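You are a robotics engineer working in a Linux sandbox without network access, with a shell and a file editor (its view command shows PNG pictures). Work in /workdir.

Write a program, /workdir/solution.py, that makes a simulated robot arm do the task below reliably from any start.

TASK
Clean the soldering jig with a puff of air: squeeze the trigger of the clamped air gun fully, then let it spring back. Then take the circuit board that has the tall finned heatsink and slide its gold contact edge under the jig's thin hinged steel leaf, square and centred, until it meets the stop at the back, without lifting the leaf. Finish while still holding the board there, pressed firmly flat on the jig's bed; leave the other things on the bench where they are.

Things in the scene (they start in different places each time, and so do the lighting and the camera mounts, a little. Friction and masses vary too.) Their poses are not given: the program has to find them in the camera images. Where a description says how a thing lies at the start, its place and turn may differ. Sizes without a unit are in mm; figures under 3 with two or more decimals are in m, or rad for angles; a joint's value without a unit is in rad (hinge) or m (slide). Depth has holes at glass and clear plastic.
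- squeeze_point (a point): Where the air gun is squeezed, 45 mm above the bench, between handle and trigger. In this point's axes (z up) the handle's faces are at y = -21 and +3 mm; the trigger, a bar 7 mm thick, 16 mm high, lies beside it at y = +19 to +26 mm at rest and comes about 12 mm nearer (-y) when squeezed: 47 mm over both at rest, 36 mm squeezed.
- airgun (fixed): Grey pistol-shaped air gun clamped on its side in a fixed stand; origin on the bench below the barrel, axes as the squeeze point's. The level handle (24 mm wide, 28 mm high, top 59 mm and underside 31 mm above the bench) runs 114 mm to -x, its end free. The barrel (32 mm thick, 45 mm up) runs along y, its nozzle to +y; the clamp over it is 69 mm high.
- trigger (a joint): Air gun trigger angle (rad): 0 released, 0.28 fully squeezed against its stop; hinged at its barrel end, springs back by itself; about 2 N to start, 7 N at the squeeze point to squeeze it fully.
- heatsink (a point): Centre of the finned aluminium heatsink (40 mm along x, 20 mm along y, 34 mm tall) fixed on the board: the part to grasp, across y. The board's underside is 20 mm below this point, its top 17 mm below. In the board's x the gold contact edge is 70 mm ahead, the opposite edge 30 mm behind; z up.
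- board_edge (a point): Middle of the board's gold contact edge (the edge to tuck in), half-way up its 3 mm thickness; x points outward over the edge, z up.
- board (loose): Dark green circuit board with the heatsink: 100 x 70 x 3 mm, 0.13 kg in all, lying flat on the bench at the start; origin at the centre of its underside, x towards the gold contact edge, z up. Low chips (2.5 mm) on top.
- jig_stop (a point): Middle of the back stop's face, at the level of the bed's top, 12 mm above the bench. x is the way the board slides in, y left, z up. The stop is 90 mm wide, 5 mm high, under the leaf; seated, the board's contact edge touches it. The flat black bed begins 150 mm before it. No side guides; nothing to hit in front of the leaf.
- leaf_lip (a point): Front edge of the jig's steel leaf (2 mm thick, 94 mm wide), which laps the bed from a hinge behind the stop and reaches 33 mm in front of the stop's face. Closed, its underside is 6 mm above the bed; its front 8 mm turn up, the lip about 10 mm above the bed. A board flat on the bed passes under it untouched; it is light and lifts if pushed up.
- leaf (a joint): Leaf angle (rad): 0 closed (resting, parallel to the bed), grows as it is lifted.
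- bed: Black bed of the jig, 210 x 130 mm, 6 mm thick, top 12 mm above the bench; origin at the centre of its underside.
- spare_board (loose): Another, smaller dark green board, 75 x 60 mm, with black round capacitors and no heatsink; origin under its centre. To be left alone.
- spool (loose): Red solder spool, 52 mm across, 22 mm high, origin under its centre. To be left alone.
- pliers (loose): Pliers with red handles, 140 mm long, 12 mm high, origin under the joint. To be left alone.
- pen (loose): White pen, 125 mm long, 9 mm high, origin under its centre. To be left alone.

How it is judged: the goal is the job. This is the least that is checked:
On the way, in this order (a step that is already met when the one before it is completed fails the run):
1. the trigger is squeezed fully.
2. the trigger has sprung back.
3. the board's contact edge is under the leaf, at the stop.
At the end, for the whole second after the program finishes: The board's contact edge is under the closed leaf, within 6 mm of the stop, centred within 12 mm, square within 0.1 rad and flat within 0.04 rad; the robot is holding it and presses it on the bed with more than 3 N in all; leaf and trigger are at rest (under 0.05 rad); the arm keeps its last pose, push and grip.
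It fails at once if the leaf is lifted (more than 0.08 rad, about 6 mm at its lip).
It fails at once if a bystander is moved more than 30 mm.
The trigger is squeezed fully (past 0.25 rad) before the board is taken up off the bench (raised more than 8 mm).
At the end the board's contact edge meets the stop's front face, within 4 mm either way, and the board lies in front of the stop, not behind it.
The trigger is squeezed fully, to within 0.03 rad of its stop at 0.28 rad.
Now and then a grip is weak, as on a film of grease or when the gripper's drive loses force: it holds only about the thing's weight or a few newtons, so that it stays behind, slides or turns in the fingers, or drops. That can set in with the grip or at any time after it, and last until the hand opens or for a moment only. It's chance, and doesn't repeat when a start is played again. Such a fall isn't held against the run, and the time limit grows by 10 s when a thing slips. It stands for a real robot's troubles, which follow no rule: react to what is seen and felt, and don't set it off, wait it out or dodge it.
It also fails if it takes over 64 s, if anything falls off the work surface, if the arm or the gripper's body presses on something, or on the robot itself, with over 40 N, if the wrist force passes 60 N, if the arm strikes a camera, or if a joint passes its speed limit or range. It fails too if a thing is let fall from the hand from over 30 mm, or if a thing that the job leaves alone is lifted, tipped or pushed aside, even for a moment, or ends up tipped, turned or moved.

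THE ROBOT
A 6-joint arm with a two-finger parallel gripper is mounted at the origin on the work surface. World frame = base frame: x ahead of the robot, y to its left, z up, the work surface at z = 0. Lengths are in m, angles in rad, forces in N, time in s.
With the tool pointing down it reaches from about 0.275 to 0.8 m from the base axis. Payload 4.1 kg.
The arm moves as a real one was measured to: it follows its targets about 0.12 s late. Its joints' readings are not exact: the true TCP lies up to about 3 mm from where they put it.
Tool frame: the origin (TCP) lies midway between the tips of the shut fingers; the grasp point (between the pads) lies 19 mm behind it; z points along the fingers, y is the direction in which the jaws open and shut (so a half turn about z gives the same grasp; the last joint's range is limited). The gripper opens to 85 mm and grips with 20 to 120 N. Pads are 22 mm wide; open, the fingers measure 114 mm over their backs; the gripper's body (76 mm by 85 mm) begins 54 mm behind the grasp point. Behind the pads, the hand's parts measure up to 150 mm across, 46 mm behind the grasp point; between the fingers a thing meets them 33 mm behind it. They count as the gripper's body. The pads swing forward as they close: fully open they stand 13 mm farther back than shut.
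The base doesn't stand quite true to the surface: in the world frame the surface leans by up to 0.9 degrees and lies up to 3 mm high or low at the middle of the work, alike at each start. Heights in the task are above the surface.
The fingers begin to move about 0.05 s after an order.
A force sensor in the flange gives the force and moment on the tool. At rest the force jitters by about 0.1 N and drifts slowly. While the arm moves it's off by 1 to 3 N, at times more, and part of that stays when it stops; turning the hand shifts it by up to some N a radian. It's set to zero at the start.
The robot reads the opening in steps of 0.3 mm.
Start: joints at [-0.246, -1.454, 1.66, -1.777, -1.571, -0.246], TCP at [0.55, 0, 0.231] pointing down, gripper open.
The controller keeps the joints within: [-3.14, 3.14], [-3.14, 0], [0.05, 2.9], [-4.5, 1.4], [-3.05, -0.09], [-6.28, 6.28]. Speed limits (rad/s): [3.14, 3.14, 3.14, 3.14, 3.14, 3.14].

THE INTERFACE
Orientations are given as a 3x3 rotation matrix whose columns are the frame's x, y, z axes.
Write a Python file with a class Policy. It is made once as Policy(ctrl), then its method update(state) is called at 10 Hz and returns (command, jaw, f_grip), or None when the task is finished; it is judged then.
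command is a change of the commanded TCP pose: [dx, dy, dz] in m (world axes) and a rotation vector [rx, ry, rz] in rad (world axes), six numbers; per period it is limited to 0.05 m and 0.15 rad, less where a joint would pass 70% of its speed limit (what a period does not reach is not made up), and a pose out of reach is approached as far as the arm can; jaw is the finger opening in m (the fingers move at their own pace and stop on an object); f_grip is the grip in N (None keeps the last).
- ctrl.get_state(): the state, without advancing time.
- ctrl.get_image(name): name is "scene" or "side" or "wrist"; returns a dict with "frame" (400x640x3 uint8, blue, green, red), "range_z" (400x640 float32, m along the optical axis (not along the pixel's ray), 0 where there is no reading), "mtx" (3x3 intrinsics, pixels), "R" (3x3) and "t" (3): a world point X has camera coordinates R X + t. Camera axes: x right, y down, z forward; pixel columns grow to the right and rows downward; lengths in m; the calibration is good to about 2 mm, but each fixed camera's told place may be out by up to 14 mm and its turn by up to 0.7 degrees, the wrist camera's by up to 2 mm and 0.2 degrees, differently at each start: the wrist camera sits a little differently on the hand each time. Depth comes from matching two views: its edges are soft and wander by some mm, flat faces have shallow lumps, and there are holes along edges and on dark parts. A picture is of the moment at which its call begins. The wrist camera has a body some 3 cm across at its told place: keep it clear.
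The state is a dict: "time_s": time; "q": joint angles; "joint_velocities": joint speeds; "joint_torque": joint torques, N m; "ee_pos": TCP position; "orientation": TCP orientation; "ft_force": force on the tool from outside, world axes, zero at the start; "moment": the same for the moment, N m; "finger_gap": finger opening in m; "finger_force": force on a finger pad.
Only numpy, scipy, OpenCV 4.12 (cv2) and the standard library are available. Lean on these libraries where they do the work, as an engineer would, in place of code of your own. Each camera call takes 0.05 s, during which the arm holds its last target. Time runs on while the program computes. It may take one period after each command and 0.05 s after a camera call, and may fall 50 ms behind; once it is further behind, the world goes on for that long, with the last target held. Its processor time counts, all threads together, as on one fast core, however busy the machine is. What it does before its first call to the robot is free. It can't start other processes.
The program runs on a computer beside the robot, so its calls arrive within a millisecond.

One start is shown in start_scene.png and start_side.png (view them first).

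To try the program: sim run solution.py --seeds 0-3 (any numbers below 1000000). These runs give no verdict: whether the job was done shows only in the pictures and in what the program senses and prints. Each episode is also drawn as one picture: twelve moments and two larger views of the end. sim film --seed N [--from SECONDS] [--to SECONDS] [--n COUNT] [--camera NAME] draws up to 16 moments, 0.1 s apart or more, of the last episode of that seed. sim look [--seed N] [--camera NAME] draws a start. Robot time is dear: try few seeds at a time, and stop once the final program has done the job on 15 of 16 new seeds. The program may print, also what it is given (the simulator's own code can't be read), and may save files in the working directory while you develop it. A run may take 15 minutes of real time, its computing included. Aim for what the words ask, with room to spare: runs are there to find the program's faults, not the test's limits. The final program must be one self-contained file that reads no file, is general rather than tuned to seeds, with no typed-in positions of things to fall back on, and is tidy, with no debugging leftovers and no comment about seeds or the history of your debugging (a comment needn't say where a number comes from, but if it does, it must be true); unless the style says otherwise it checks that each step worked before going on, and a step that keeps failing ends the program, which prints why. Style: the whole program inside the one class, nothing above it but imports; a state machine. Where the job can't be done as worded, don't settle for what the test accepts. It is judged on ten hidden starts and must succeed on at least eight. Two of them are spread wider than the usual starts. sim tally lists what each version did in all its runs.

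View /workdir/start_scene.png

View /workdir/start_side.png

```bash
cd /workdir; ls -la; sim --help; sim run --help; sim look --help; sim film --help; nproc; python3 -V
```

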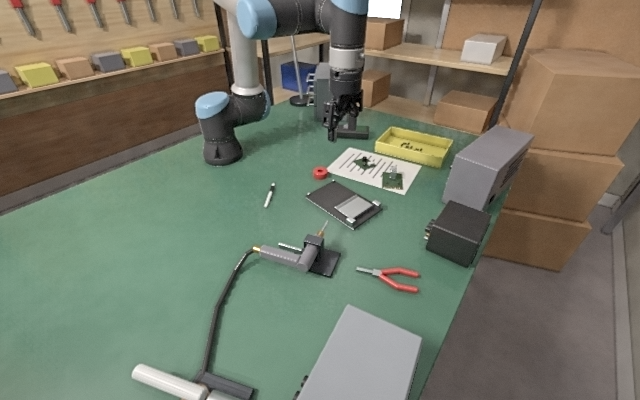

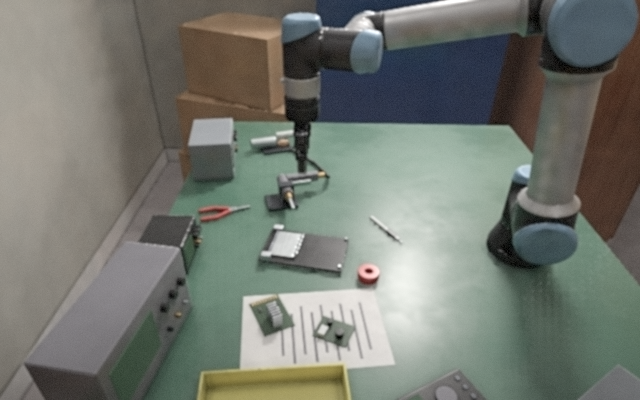

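```text
total 676
drwxr-xr-x  3 agent agent   4096 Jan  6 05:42 .
drwxr-xr-x 23 root  root    4096 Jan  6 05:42 ..
drwxr-xr-x  2 agent agent   4096 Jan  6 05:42 pics
-rw-r--r--  1 agent agent 341388 Jan  1  1970 start_scene.png
-rw-r--r--  1 agent agent 335048 Jan  1  1970 start_side.png
usage: sim [-h] {run,look,film,tally} ...

positional arguments:
  {run,look,film,tally}

options:
  -h, --help            show this help message and exit
usage: sim run [-h] [--seeds SEEDS] [--film] program

positional arguments:
  program

options:
  -h, --help     show this help message and exit
  --seeds SEEDS
  --film
usage: sim look [-h] [--seed SEED] [--camera CAMERA]

options:
  -h, --help       show this help message and exit
  --seed SEED
  --camera CAMERA
usage: sim film [-h] [--seed SEED] [--from START] [--to STOP] [--n N]
                [--camera CAMERA]

options:
  -h, --help       show this help message and exit
  --seed SEED
  --from START
  --to STOP
  --n N
  --camera CAMERA
4
Python 3.13.15
```

```bash
cd /workdir; for s in 0 1 2 3 4 5; do sim look --seed $s; done; sim look --seed 0 --camera wrist; ls pics; python3 -c "import matplotlib; print(matplotlib.__version__)"; pip list 2>/dev/null
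```

```text
picture: /workdir/pics/look_1.png
picture: /workdir/pics/look_2.png
picture: /workdir/pics/look_3.png
picture: /workdir/pics/look_4.png
picture: /workdir/pics/look_5.png
picture: /workdir/pics/look_6.png
picture: /workdir/pics/look_7.png
look_1.png
look_2.png
look_3.png
look_4.png
look_5.png
look_6.png
look_7.png
Traceback (most recent call last):
  File "<string>", line 1, in <module>
    import matplotlib; print(matplotlib.__version__)
    ^^^^^^^^^^^^^^^^^
ModuleNotFoundError: No module named 'matplotlib'
```

```bash
cd /workdir; python3 -c "
import cv2,numpy as np
im=[cv2.imread(f'pics/look_{i}.png') for i in range(1,8)]
print([i.shape for i in im])
cv2.imwrite('m.png',np.vstack([np.hstack(im[0:2]),np.hstack(im[2:4]),np.hstack(im[4:6])]))
"
```

View /workdir/m.png

View /workdir/pics/look_7.png

```text
[(400, 640, 3), (400, 640, 3), (400, 640, 3), (400, 640, 3), (400, 640, 3), (400, 640, 3), (400, 640, 3)]
```

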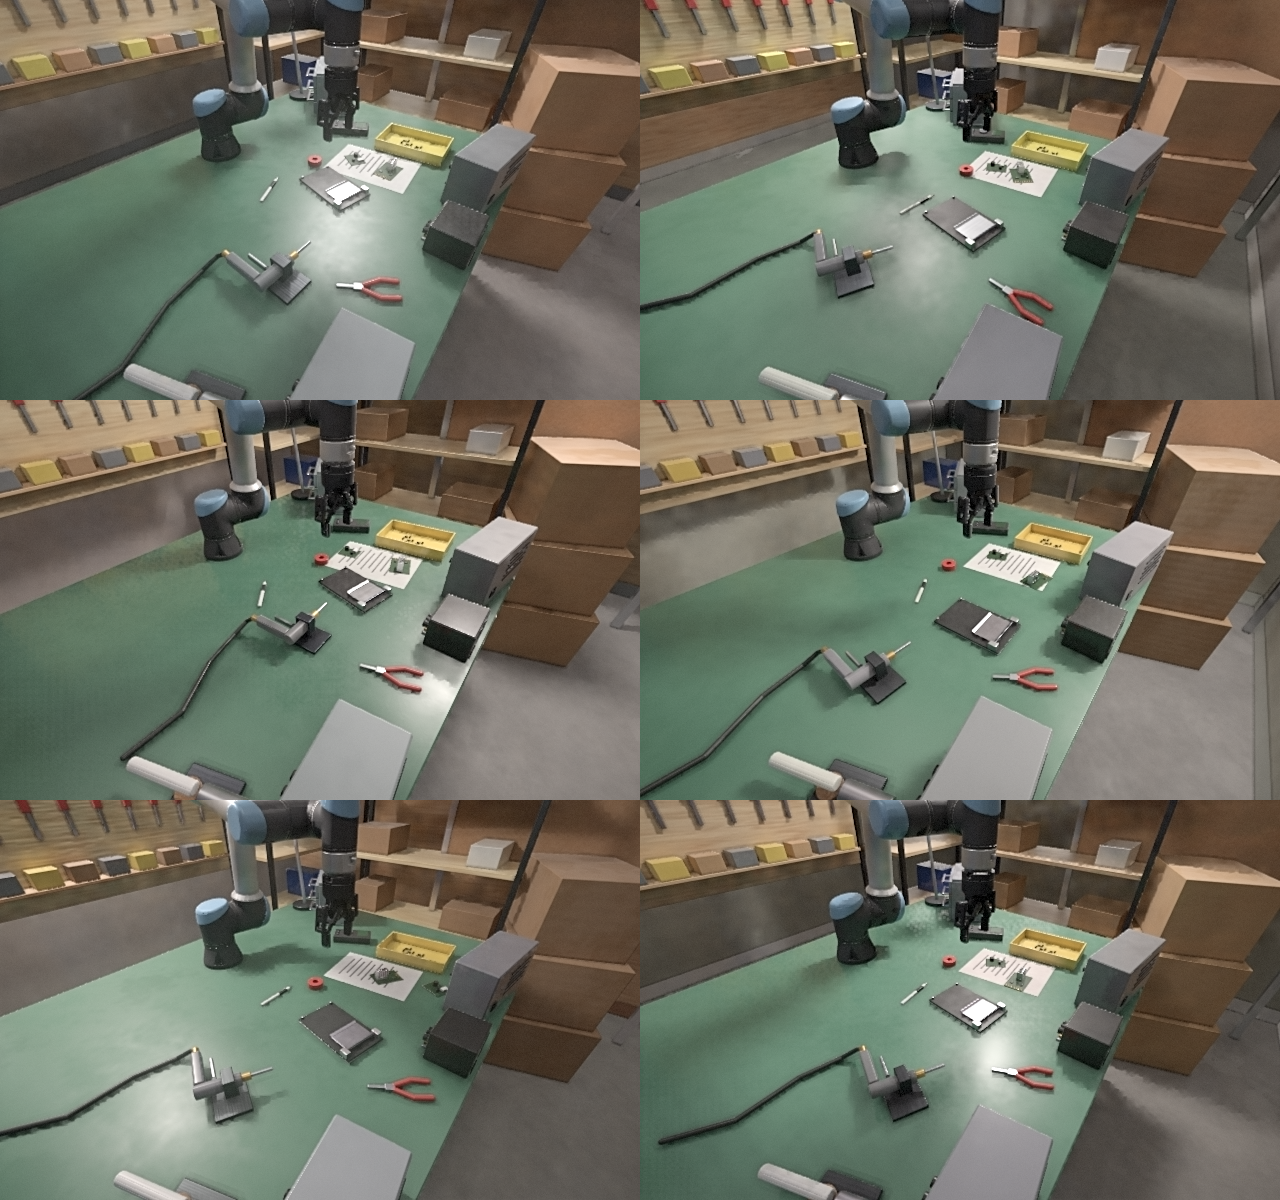

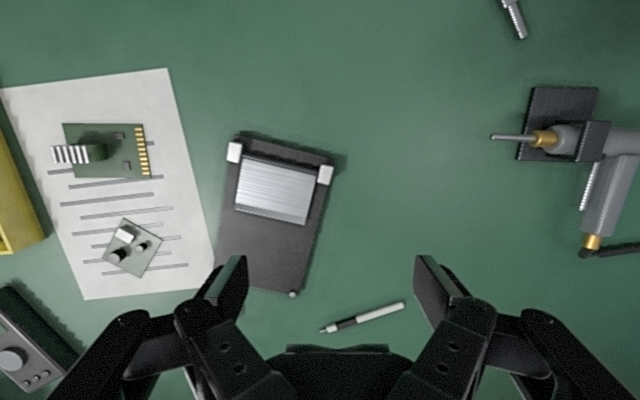

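```bash
cd /workdir; mkdir -p data; cat > probe.py <<'E'
import numpy as np, pickle, time, os
class Policy:
    def __init__(s, ctrl):
        s.c=ctrl; s.k=0; s.d={}
    def update(s, st):
        if s.k==0:
            for n in ('scene','side','wrist'): s.d[n]=s.c.get_image(n)
            s.d['st']=st
            i=len(os.listdir('/workdir/data'))
            pickle.dump(s.d,open(f'/workdir/data/p{i}.pkl','wb'))
            print(i,st)
            for n in ('scene','side','wrist'):
                m=s.d[n]; print(n,m['mtx'],m['R'],-m['R'].T@m['t'])
        return None
E
sim run probe.py --seeds 0-1; ls data pics
```

```text
seed 0: ran (1.45 s)
  peaks (forces smoothed over 0.04 s; joint_speed as a share of its limit): {'wrist_N': 0.03, 'joint_speed': 0.0}
  printed:
    1 {'time_s': 0.0, 'q': array([-0.246108, -1.4535  ,  1.660008, -1.777296, -1.5708  , -0.246108]), 'joint_velocities': array([ 5.96580414e-04, -1.59702059e-04, -6.30624112e-04, -9.71470724e-04,
           -1.17672225e-03, -8.13853806e-05]), 'joint_torque': array([-2.49822716e-01, -2.76331533e+01, -2.27294689e+01, -2.53881451e+00,
           -1.08873537e-02,  1.71779331e-03]), 'ee_pos': array([5.49979295e-01, 7.15739127e-06, 2.31301858e-01]), 'orientation': array([[ 1.00000000e+00,  2.21718676e-11, -8.97079868e-06],
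           [ 8.41192210e-12, -1.00000000e+00, -1.53385790e-06],
           [-8.97079868e-06,  1.53385790e-06, -1.00000000e+00]]), 'ft_force': array([0., 0., 0.]), 'moment': array([-5.93361646e-05, -8.34878792e-04,  5.05026864e-04]), 'finger_force': 0.0, 'finger_gap': 0.08532400000000001}
    scene [[295.511037     0.         320.23590086]
     [  0.         295.511037   200.26032322]
     [  0.           0.           1.        ]] [[ 0.79503789  0.60655544 -0.00229219]
     [ 0.36950517 -0.487316   -0.7911947 ]
     [-0.48102047  0.62818278 -0.61156005]] [ 0.93735755 -0.58602645  0.58502283]
    side [[443.46437277   0.         314.87029118]
     [  0.         443.46437277 213.1922362 ]
     [  0.           0.           1.        ]] [[-0.99897209 -0.03255472  0.03154294]
     [-0.04443601  0.56581595 -0.82333332]
     [ 0.00895589 -0.82388865 -0.56668094]] [0.5289691  0.88435546 0.69779413]
    wrist [[281.10187152   0.         322.10780823]
     [  0.         281.10187152 202.44870637]
     [  0.           0.           1.        ]] [[-8.03298192e-04 -9.99999676e-01  5.53603261e-05]
     [-9.55501240e-01  7.83883196e-04  2.94986042e-01]
     [-2.94985990e-01  1.84064894e-04 -9.55501560e-01]] [0.62483806 0.00327249 0.37332183]
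seed 1: ran (1.45 s)
  peaks (forces smoothed over 0.04 s; joint_speed as a share of its limit): {'wrist_N': 0.03, 'joint_speed': 0.0}
  printed:
    0 {'time_s': 0.0, 'q': array([-0.246096, -1.4535  ,  1.659996, -1.777308, -1.5708  , -0.246096]), 'joint_velocities': array([-0.00023146,  0.00042401, -0.00045402, -0.00052295,  0.00112745,
            0.00096341]), 'joint_torque': array([-2.48863159e-01, -2.76389557e+01, -2.27272789e+01, -2.53815738e+00,
           -5.99766264e-03,  4.06844657e-03]), 'ee_pos': array([5.49986595e-01, 1.19236415e-05, 2.31308862e-01]), 'orientation': array([[ 1.00000000e+00, -8.15821415e-11,  1.43061213e-05],
           [ 2.40089868e-11, -1.00000000e+00, -7.38083234e-06],
           [ 1.43061213e-05,  7.38083234e-06, -1.00000000e+00]]), 'ft_force': array([0., 0., 0.]), 'moment': array([0.00967672, 0.00645077, 0.00364629]), 'finger_force': 0.0, 'finger_gap': 0.08532400000000001}
    scene [[295.511037     0.         320.23590086]
     [  0.         295.511037   200.26032322]
     [  0.           0.           1.        ]] [[ 0.80359362  0.59514193  0.00658673]
     [ 0.34626392 -0.45848633 -0.81846905]
     [-0.48408532  0.65999725 -0.57451287]] [ 0.94318684 -0.60485049  0.53882694]
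    side [[443.46437277   0.         314.87029118]
     [  0.         443.46437277 213.1922362 ]
     [  0.           0.           1.        ]] [[-0.99998002 -0.00103328 -0.00623556]
     [ 0.00453543  0.56981707 -0.82175905]
     [ 0.00440224 -0.82177092 -0.569801  ]] [0.52890108 0.8977682  0.71324896]
    wrist [[281.10187152   0.         322.10780823]
     [  0.         281.10187152 202.44870637]
     [  0.           0.           1.        ]] [[-8.03298192e-04 -9.99999676e-01  5.53603261e-05]
     [-9.55501240e-01  7.83883196e-04  2.94986042e-01]
     [-2.94985990e-01  1.84064894e-04 -9.55501560e-01]] [0.62483815 0.00327371 0.37332111]
2 run
data:
p0.pkl
p1.pkl

pics:
look_1.png
look_2.png
look_3.png
look_4.png
look_5.png
look_6.png
look_7.png
```

```bash
cd /workdir; cat > viz.py <<'E'
import numpy as np, cv2, pickle
def cloud(m):
    K=m['mtx'];z=m['range_z'];v,u=np.mgrid[:400,:640]
    P=np.stack([(u-K[0,2])/K[0,0]*z,(v-K[1,2])/K[1,1]*z,z],-1)
    return (P-m['t'])@m['R'], z>0
def hmap(m,lo=-0.01,hi=0.07):
    P,ok=cloud(m)
    h=cv2.applyColorMap(np.clip((P[...,2]-lo)/(hi-lo)*255,0,255).astype(np.uint8),cv2.COLORMAP_TURBO)
    h[~ok]=0
    return h
E
python3 -c "
from viz import *
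rows=[]
d=pickle.load(open('data/p1.pkl','rb'))
for n in ('scene','side','wrist'):
    rows.append(np.hstack([d[n]['frame'],hmap(d[n])]))
d=pickle.load(open('data/p0.pkl','rb'))
rows.append(np.hstack([d[n]['frame'],hmap(d[n])]))
cv2.imwrite('m.png',np.vstack(rows))
"
```

View /workdir/m.png

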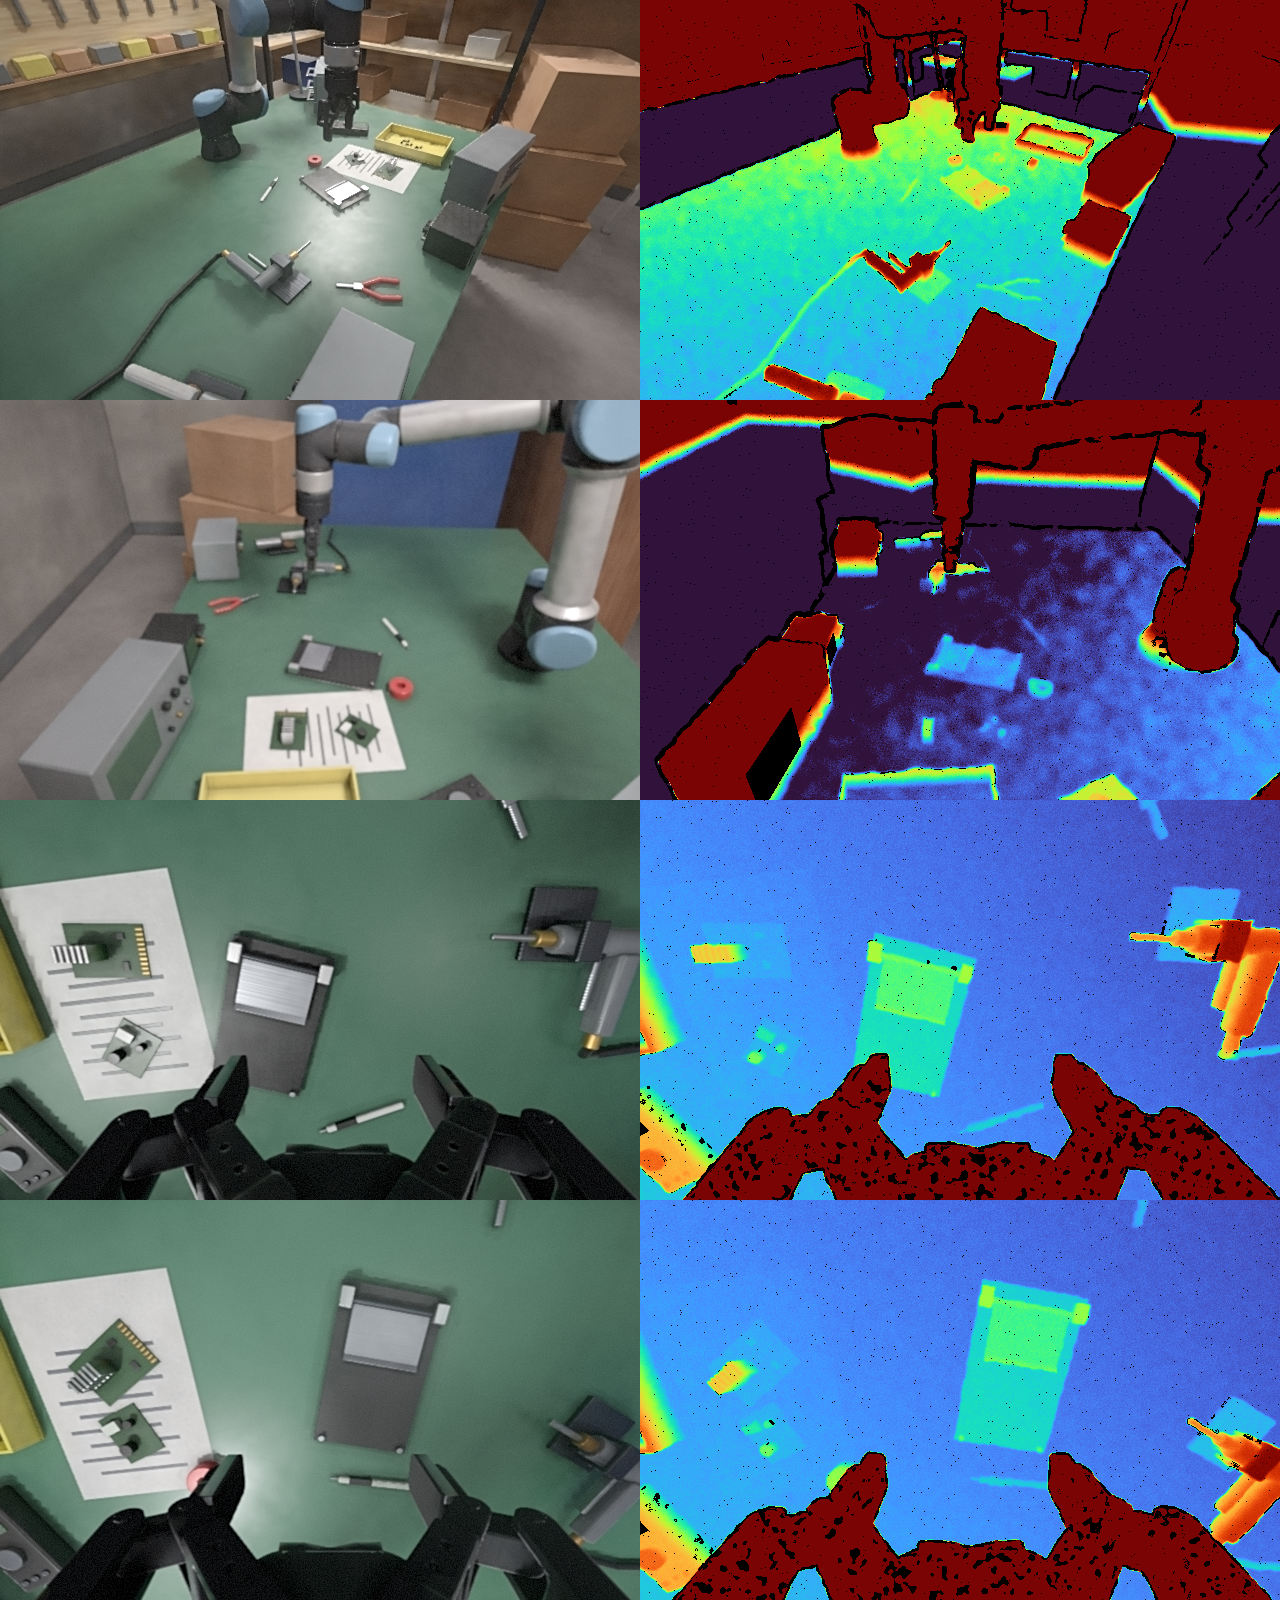

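```bash
cd /workdir; cat >> viz.py <<'E'
def plane(P,ok):
    Q=P[ok][::7]; Q=Q[(abs(Q[:,2])<0.04)&(Q[:,0]>0.25)&(Q[:,0]<0.8)&(abs(Q[:,1])<0.5)]
    A=np.c_[Q[:,:2],np.ones(len(Q))]; c=np.array([0,0,np.median(Q[:,2])])
    for tol in (0.015,0.008,0.004,0.002,0.0015,0.001):
        k=abs(Q[:,2]-A@c)<tol; c=np.linalg.lstsq(A[k],Q[k,2],rcond=None)[0]
    return c,np.std((Q[:,2]-A@c)[abs(Q[:,2]-A@c)<0.003])
def ortho(m,x0,x1,y0,y1,res,lo=-0.005,hi=0.075):
    P,ok=cloud(m); c,s=plane(P,ok); print(c,s,c@[.55,0,1])
    h=P[...,2]-(P[...,0]*c[0]+P[...,1]*c[1]+c[2])
    ok&=h<0.1
    H=np.full((int((x1-x0)/res),int((y1-y0)/res)),-1.,np.float32);C=np.zeros(H.shape+(3,),np.uint8)
    i=((x1-P[...,0])/res).astype(int);j=((y1-P[...,1])/res).astype(int)
    ok&=(i>=0)&(j>=0)&(i<H.shape[0])&(j<H.shape[1])
    o=np.argsort(h[ok]);H[i[ok][o],j[ok][o]]=h[ok][o];C[i[ok][o],j[ok][o]]=m['frame'][ok][o]
    v=cv2.applyColorMap(np.clip((H-lo)/(hi-lo)*255,0,255).astype(np.uint8),cv2.COLORMAP_TURBO);v[H==-1]=0
    return v,C
E
python3 -c "
from viz import *
rows=[]
for f in (1,0):
  d=pickle.load(open(f'data/p{f}.pkl','rb'))
  for n in ('scene','side','wrist'):
    rows.append(np.hstack(ortho(d[n],0.25,0.85,-0.6,0.6,0.003)))
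cv2.imwrite('m.png',cv2.resize(np.vstack(rows),None,fx=1.5,fy=1.5,interpolation=0))
"
```

View /workdir/m.png

```text
[-0.01704485  0.01440382  0.0273709 ] 0.0012938941157513207 0.01799622804330251
[-0.01943808  0.01320829  0.00013378] 0.0015060915857125663 -0.010557166230393052
[-0.01038672  0.01217081  0.00770106] 0.0008948397690906249 0.001988360858650798
[-0.00678153  0.01188099  0.00046009] 0.001281785410534064 -0.0032697449400664086
[-0.01439355  0.00474797 -0.00116954] 0.0015163332729079943 -0.009085993345716756
[-0.01053412  0.01009708  0.0086282 ] 0.0008876851886735761 0.002834431896836646
```

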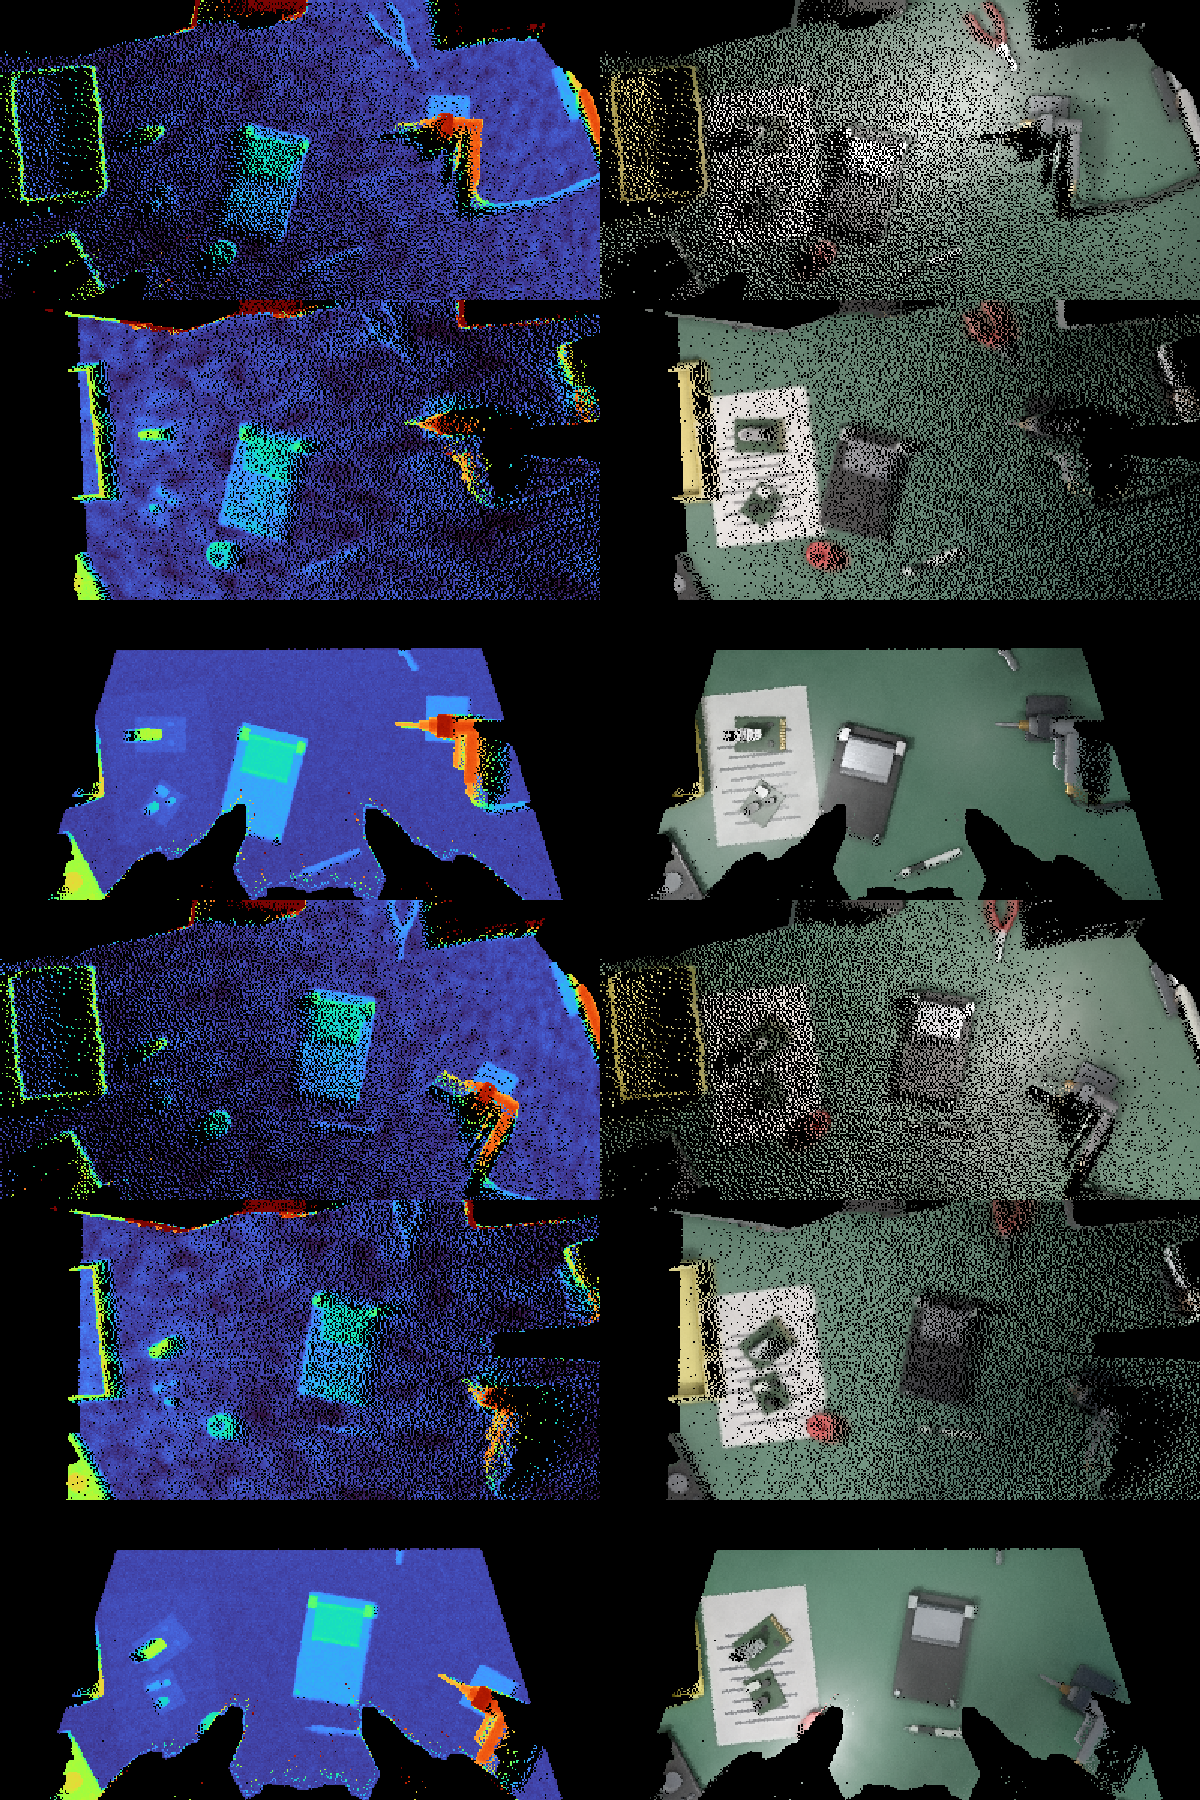

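```bash
cd /workdir; cat > probe.py <<'E'
import numpy as np, pickle
from scipy.spatial.transform import Rotation as Ro
def down(y): return Ro.from_euler('z',y).as_matrix()@np.diag([1.,-1,-1])
class Policy:
    def __init__(s, ctrl):
        s.c=ctrl; s.g=s.run(); s.d={}; s.log=[]; s.jaw=0.085
    def move(s,p,R,T):
        p0,R0=s.p.copy(),s.R.copy(); rv=Ro.from_matrix(R@R0.T).as_rotvec(); n=int(T*10); a0=0
        for i in range(1,n+1):
            t=i/n; a=t*t*(3-2*t)
            yield np.r_[(np.array(p)-p0)*(a-a0),rv*(a-a0)]
            a0=a
        s.p,s.R=np.array(p),R
        for i in range(5): yield np.zeros(6)
    def run(s):
        s.p=s.st['ee_pos'].copy(); s.R=s.st['orientation'].copy()
        for n,p,y,T in (('survey',(.48,0,.36),0,.8),('gun',(.53,-.33,.15),0,1.6),('jig',(.49,.07,.14),-.24,1.6),('board',(.582,.304,.13),-1.57,1.8),('board2',(.582,.304,.07),-1.57,.6)):
            yield from s.move(p,down(y),T)
            s.d[n]=s.c.get_image('wrist'); s.d[n+'_st']=s.st
            print(n,s.st['ee_pos']-s.p,s.st['ft_force'])
        s.d['log']=s.log
        pickle.dump(s.d,open('/workdir/data/close0.pkl','wb'))
    def update(s, st):
        s.st=st
        c=next(s.g,None)
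        s.log.append((st,c))
        return None if c is None else (c,s.jaw,None)
E
sim run probe.py --seeds 0; python3 -c "
from viz import *
rows=[]
d=pickle.load(open('data/close0.pkl','rb'))
for n in ('survey','gun','jig','board','board2'):
    rows.append(np.hstack([d[n]['frame'],hmap(d[n])])); print(n,plane(*cloud(d[n])))
cv2.imwrite('m.png',np.vstack(rows))
np.set_printoptions(precision=4,suppress=True)
p=d['log'][0][0]['ee_pos'].copy()
for st,c in d['log'][:60]:
    print(round(st['time_s'],2),p,st['ee_pos']-p,st['ft_force']); p+=c[:3]
"
```

View /workdir/m.png

```text
seed 0: ran (10.45 s)
  peaks (forces smoothed over 0.04 s; joint_speed as a share of its limit): {'wrist_N': 1.19, 'joint_speed': 0.45}
  printed:
    survey [4.46827598e-06 4.45361913e-06 5.09026003e-06] [ 0.43772136 -0.00147542 -0.42739618]
    gun [4.46137818e-06 1.55211752e-06 6.35310026e-06] [ 0.01520177  0.25206284 -0.1187298 ]
    jig [-5.63123906e-07  7.11021420e-06  2.02295098e-06] [ 1.58796627 -1.10420614 -0.3269404 ]
    board [6.05379052e-06 3.00585122e-06 6.17047362e-06] [ 6.59463655 -9.13217441 -0.22572678]
    board2 [2.19822799e-06 5.32419709e-06 5.23141220e-06] [ 6.24838118 -8.93473265  0.28227609]
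seed 0 drawn, picture: /workdir/pics/film_3_0.png
1 run
survey (array([-0.01014504,  0.01218892,  0.00716916]), np.float64(0.0010434179145394384))
gun (array([-0.00824923,  0.01103713,  0.00859008]), np.float64(0.0007438213280233673))
jig (array([-0.00994512,  0.01261919,  0.00685344]), np.float64(0.0008678306568210551))
board (array([-0.00839994,  0.00927401,  0.00605225]), np.float64(0.0009369245908419979))
board2 (array([-0.00935475,  0.0086381 ,  0.00692198]), np.float64(0.0009255097776338288))
0.0 [0.55   0.     0.2313] [0. 0. 0.] [0. 0. 0.]
0.1 [0.547  0.     0.2368] [ 0.0024 -0.     -0.0047] [ 0.0758 -0.1402 -0.479 ]
0.2 [0.539  0.     0.2514] [ 0.0071  0.     -0.0136] [-0.4117  0.8542 -1.599 ]
0.3 [0.5278 0.     0.272 ] [ 0.0112 -0.     -0.021 ] [-0.1866  0.1556 -0.4868]
0.4 [0.515  0.     0.2957] [ 0.0138 -0.0001 -0.0253] [-0.6834  0.0743  0.0097]
0.5 [0.5021 0.     0.3193] [ 0.0146 -0.0001 -0.0262] [0.0896 0.0702 0.0849]
0.6 [0.4909 0.     0.3399] [ 0.0134 -0.0001 -0.0237] [-0.9867 -0.248   0.0148]
0.7 [0.483  0.     0.3545] [ 0.0103 -0.0001 -0.018 ] [-1.2716 -0.038   0.3382]
0.8 [ 0.48 -0.    0.36] [ 0.0053 -0.0001 -0.0089] [-0.977   0.4038  0.3764]
0.9 [ 0.48 -0.    0.36] [ 0.0014 -0.     -0.0019] [-0.567  -0.0589  0.2236]
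1.0 [ 0.48 -0.    0.36] [ 0.0003 -0.     -0.0003] [ 0.2938  0.1901 -0.6093]
1.1 [ 0.48 -0.    0.36] [ 0.0001 -0.     -0.    ] [ 0.2528  0.1184 -0.4621]
1.2 [ 0.48 -0.    0.36] [ 0.  0. -0.] [ 0.4367  0.2881 -0.5879]
1.3 [ 0.48 -0.    0.36] [0. 0. 0.] [ 0.4377 -0.0015 -0.4274]
1.45 [ 0.4806 -0.0037  0.3576] [-0.0004  0.0031  0.002 ] [0.1452 0.2223 0.0645]
1.55 [ 0.4821 -0.0142  0.351 ] [-0.0014  0.0095  0.0061] [-0.315   1.3789  0.5465]
1.65 [ 0.4846 -0.0305  0.3406] [-0.0022  0.0161  0.0104] [0.2004 1.9797 1.1231]
1.75 [ 0.4878 -0.0516  0.3272] [-0.003   0.0219  0.014 ] [-0.2029  1.8797 -0.1544]
1.85 [ 0.4916 -0.0765  0.3113] [-0.0035  0.0266  0.017 ] [ 0.7162  0.6738 -0.1266]
1.95 [ 0.4958 -0.1044  0.2936] [-0.0039  0.0302  0.0193] [ 1.5115  0.863  -0.3365]
2.05 [ 0.5003 -0.1342  0.2746] [-0.0042  0.0327  0.0209] [1.5134 0.7412 0.5146]
2.15 [ 0.505 -0.165  0.255] [-0.0044  0.0341  0.0219] [-1.0369  1.4907 -0.4061]
2.25 [ 0.5097 -0.1958  0.2354] [-0.0044  0.0345  0.0221] [0.3704 0.3462 1.2722]
2.35 [ 0.5142 -0.2256  0.2164] [-0.0043  0.0337  0.0217] [ 0.0315  0.2868 -0.4931]
2.45 [ 0.5184 -0.2535  0.1987] [-0.0042  0.0319  0.0205] [-0.3829  1.2832 -0.5163]
2.55 [ 0.5222 -0.2784  0.1828] [-0.0039  0.029   0.0186] [-0.2119 -0.0064 -0.1948]
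2.65 [ 0.5254 -0.2995  0.1694] [-0.0034  0.025   0.016 ] [ 0.3083 -0.1071 -0.195 ]
2.75 [ 0.5279 -0.3158  0.159 ] [-0.0028  0.0199  0.0127] [ 0.4434  0.8285 -1.3655]
2.85 [ 0.5294 -0.3263  0.1524] [-0.002   0.0137  0.0086] [ 0.1544 -1.2388  0.1297]
2.95 [ 0.53 -0.33  0.15] [-0.0011  0.0065  0.0039] [ 0.33   -0.229   0.0768]
3.05 [ 0.53 -0.33  0.15] [-0.0004  0.0015  0.0008] [ 0.3052 -0.4234 -0.1458]
3.15 [ 0.53 -0.33  0.15] [-0.0001  0.0003  0.    ] [ 0.2137  0.0665 -0.5943]
3.25 [ 0.53 -0.33  0.15] [-0.  0. -0.] [0.1271 0.0871 0.1132]
3.35 [ 0.53 -0.33  0.15] [-0.  0. -0.] [0.0256 0.2076 0.2897]
3.45 [ 0.53 -0.33  0.15] [0. 0. 0.] [ 0.0152  0.2521 -0.1187]
3.6 [ 0.5296 -0.3255  0.1499] [ 0.0004 -0.0037  0.0001] [-0.4359 -0.2698 -0.5756]
3.7 [ 0.5283 -0.3128  0.1496] [ 0.0011 -0.0116  0.0002] [-0.042  -1.2905  0.1084]
3.8 [ 0.5263 -0.2931  0.1491] [ 0.002  -0.0196  0.0004] [ 0.46   -1.5698  0.4668]
3.9 [ 0.5237 -0.2675  0.1484] [ 0.0028 -0.0265  0.0006] [ 0.4061 -1.6521 -1.3191]
4.0 [ 0.5207 -0.2372  0.1477] [ 0.0035 -0.0321  0.0008] [-0.8908 -0.0174 -0.5158]
4.1 [ 0.5173 -0.2034  0.1468] [ 0.0041 -0.0364  0.001 ] [ 0.8442 -1.7408 -0.0551]
4.2 [ 0.5137 -0.1673  0.1459] [ 0.0046 -0.0393  0.0011] [ 1.6302 -1.8302  1.1354]
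4.3 [ 0.51  -0.13   0.145] [ 0.0049 -0.041   0.0012] [ 1.1928 -1.1344  0.4625]
4.4 [ 0.5063 -0.0927  0.1441] [ 0.005  -0.0414  0.0012] [-0.454   0.135   0.0279]
4.5 [ 0.5027 -0.0566  0.1432] [ 0.0049 -0.0405  0.0011] [ 1.0804 -0.3469 -1.0231]
4.6 [ 0.4993 -0.0228  0.1423] [ 0.0046 -0.0383  0.0011] [ 2.0473  0.3785 -0.1679]
4.7 [0.4962 0.0075 0.1416] [ 0.0042 -0.0349  0.001 ] [ 0.7446 -1.6394  0.3997]
4.8 [0.4937 0.0331 0.1409] [ 0.0036 -0.0301  0.0008] [ 0.9882 -0.7919 -0.8487]
4.9 [0.4917 0.0528 0.1404] [ 0.0028 -0.024   0.0007] [ 2.1081 -0.9232  0.2637]
5.0 [0.4904 0.0655 0.1401] [ 0.0019 -0.0166  0.0005] [ 2.1659 -0.6069 -0.0921]
5.1 [0.49 0.07 0.14] [ 0.0009 -0.0078  0.0002] [ 0.5763  0.2588 -0.9566]
5.2 [0.49 0.07 0.14] [ 0.0002 -0.0018  0.0001] [ 1.4092 -0.7819 -0.5215]
5.3 [0.49 0.07 0.14] [ 0.     -0.0003  0.    ] [ 2.0159 -0.5989 -0.3877]
5.4 [0.49 0.07 0.14] [ 0. -0.  0.] [ 1.6155 -0.4754 -0.4268]
5.5 [0.49 0.07 0.14] [ 0. -0.  0.] [ 1.6041 -0.8181 -0.466 ]
5.6 [0.49 0.07 0.14] [-0.  0.  0.] [ 1.588  -1.1042 -0.3269]
5.75 [0.4908 0.0721 0.1399] [-0.0007 -0.0017  0.0001] [ 1.8867 -1.1659  0.0339]
5.85 [0.4932 0.078  0.1397] [-0.0021 -0.0054  0.0002] [ 1.8227 -1.3487 -0.3339]
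5.95 [0.4968 0.0873 0.1393] [-0.0036 -0.0092  0.0004] [ 2.8769 -1.3926  0.4526]
6.05 [0.5016 0.0995 0.1387] [-0.0049 -0.0127  0.0006] [ 2.1056 -1.4807  0.1799]
```

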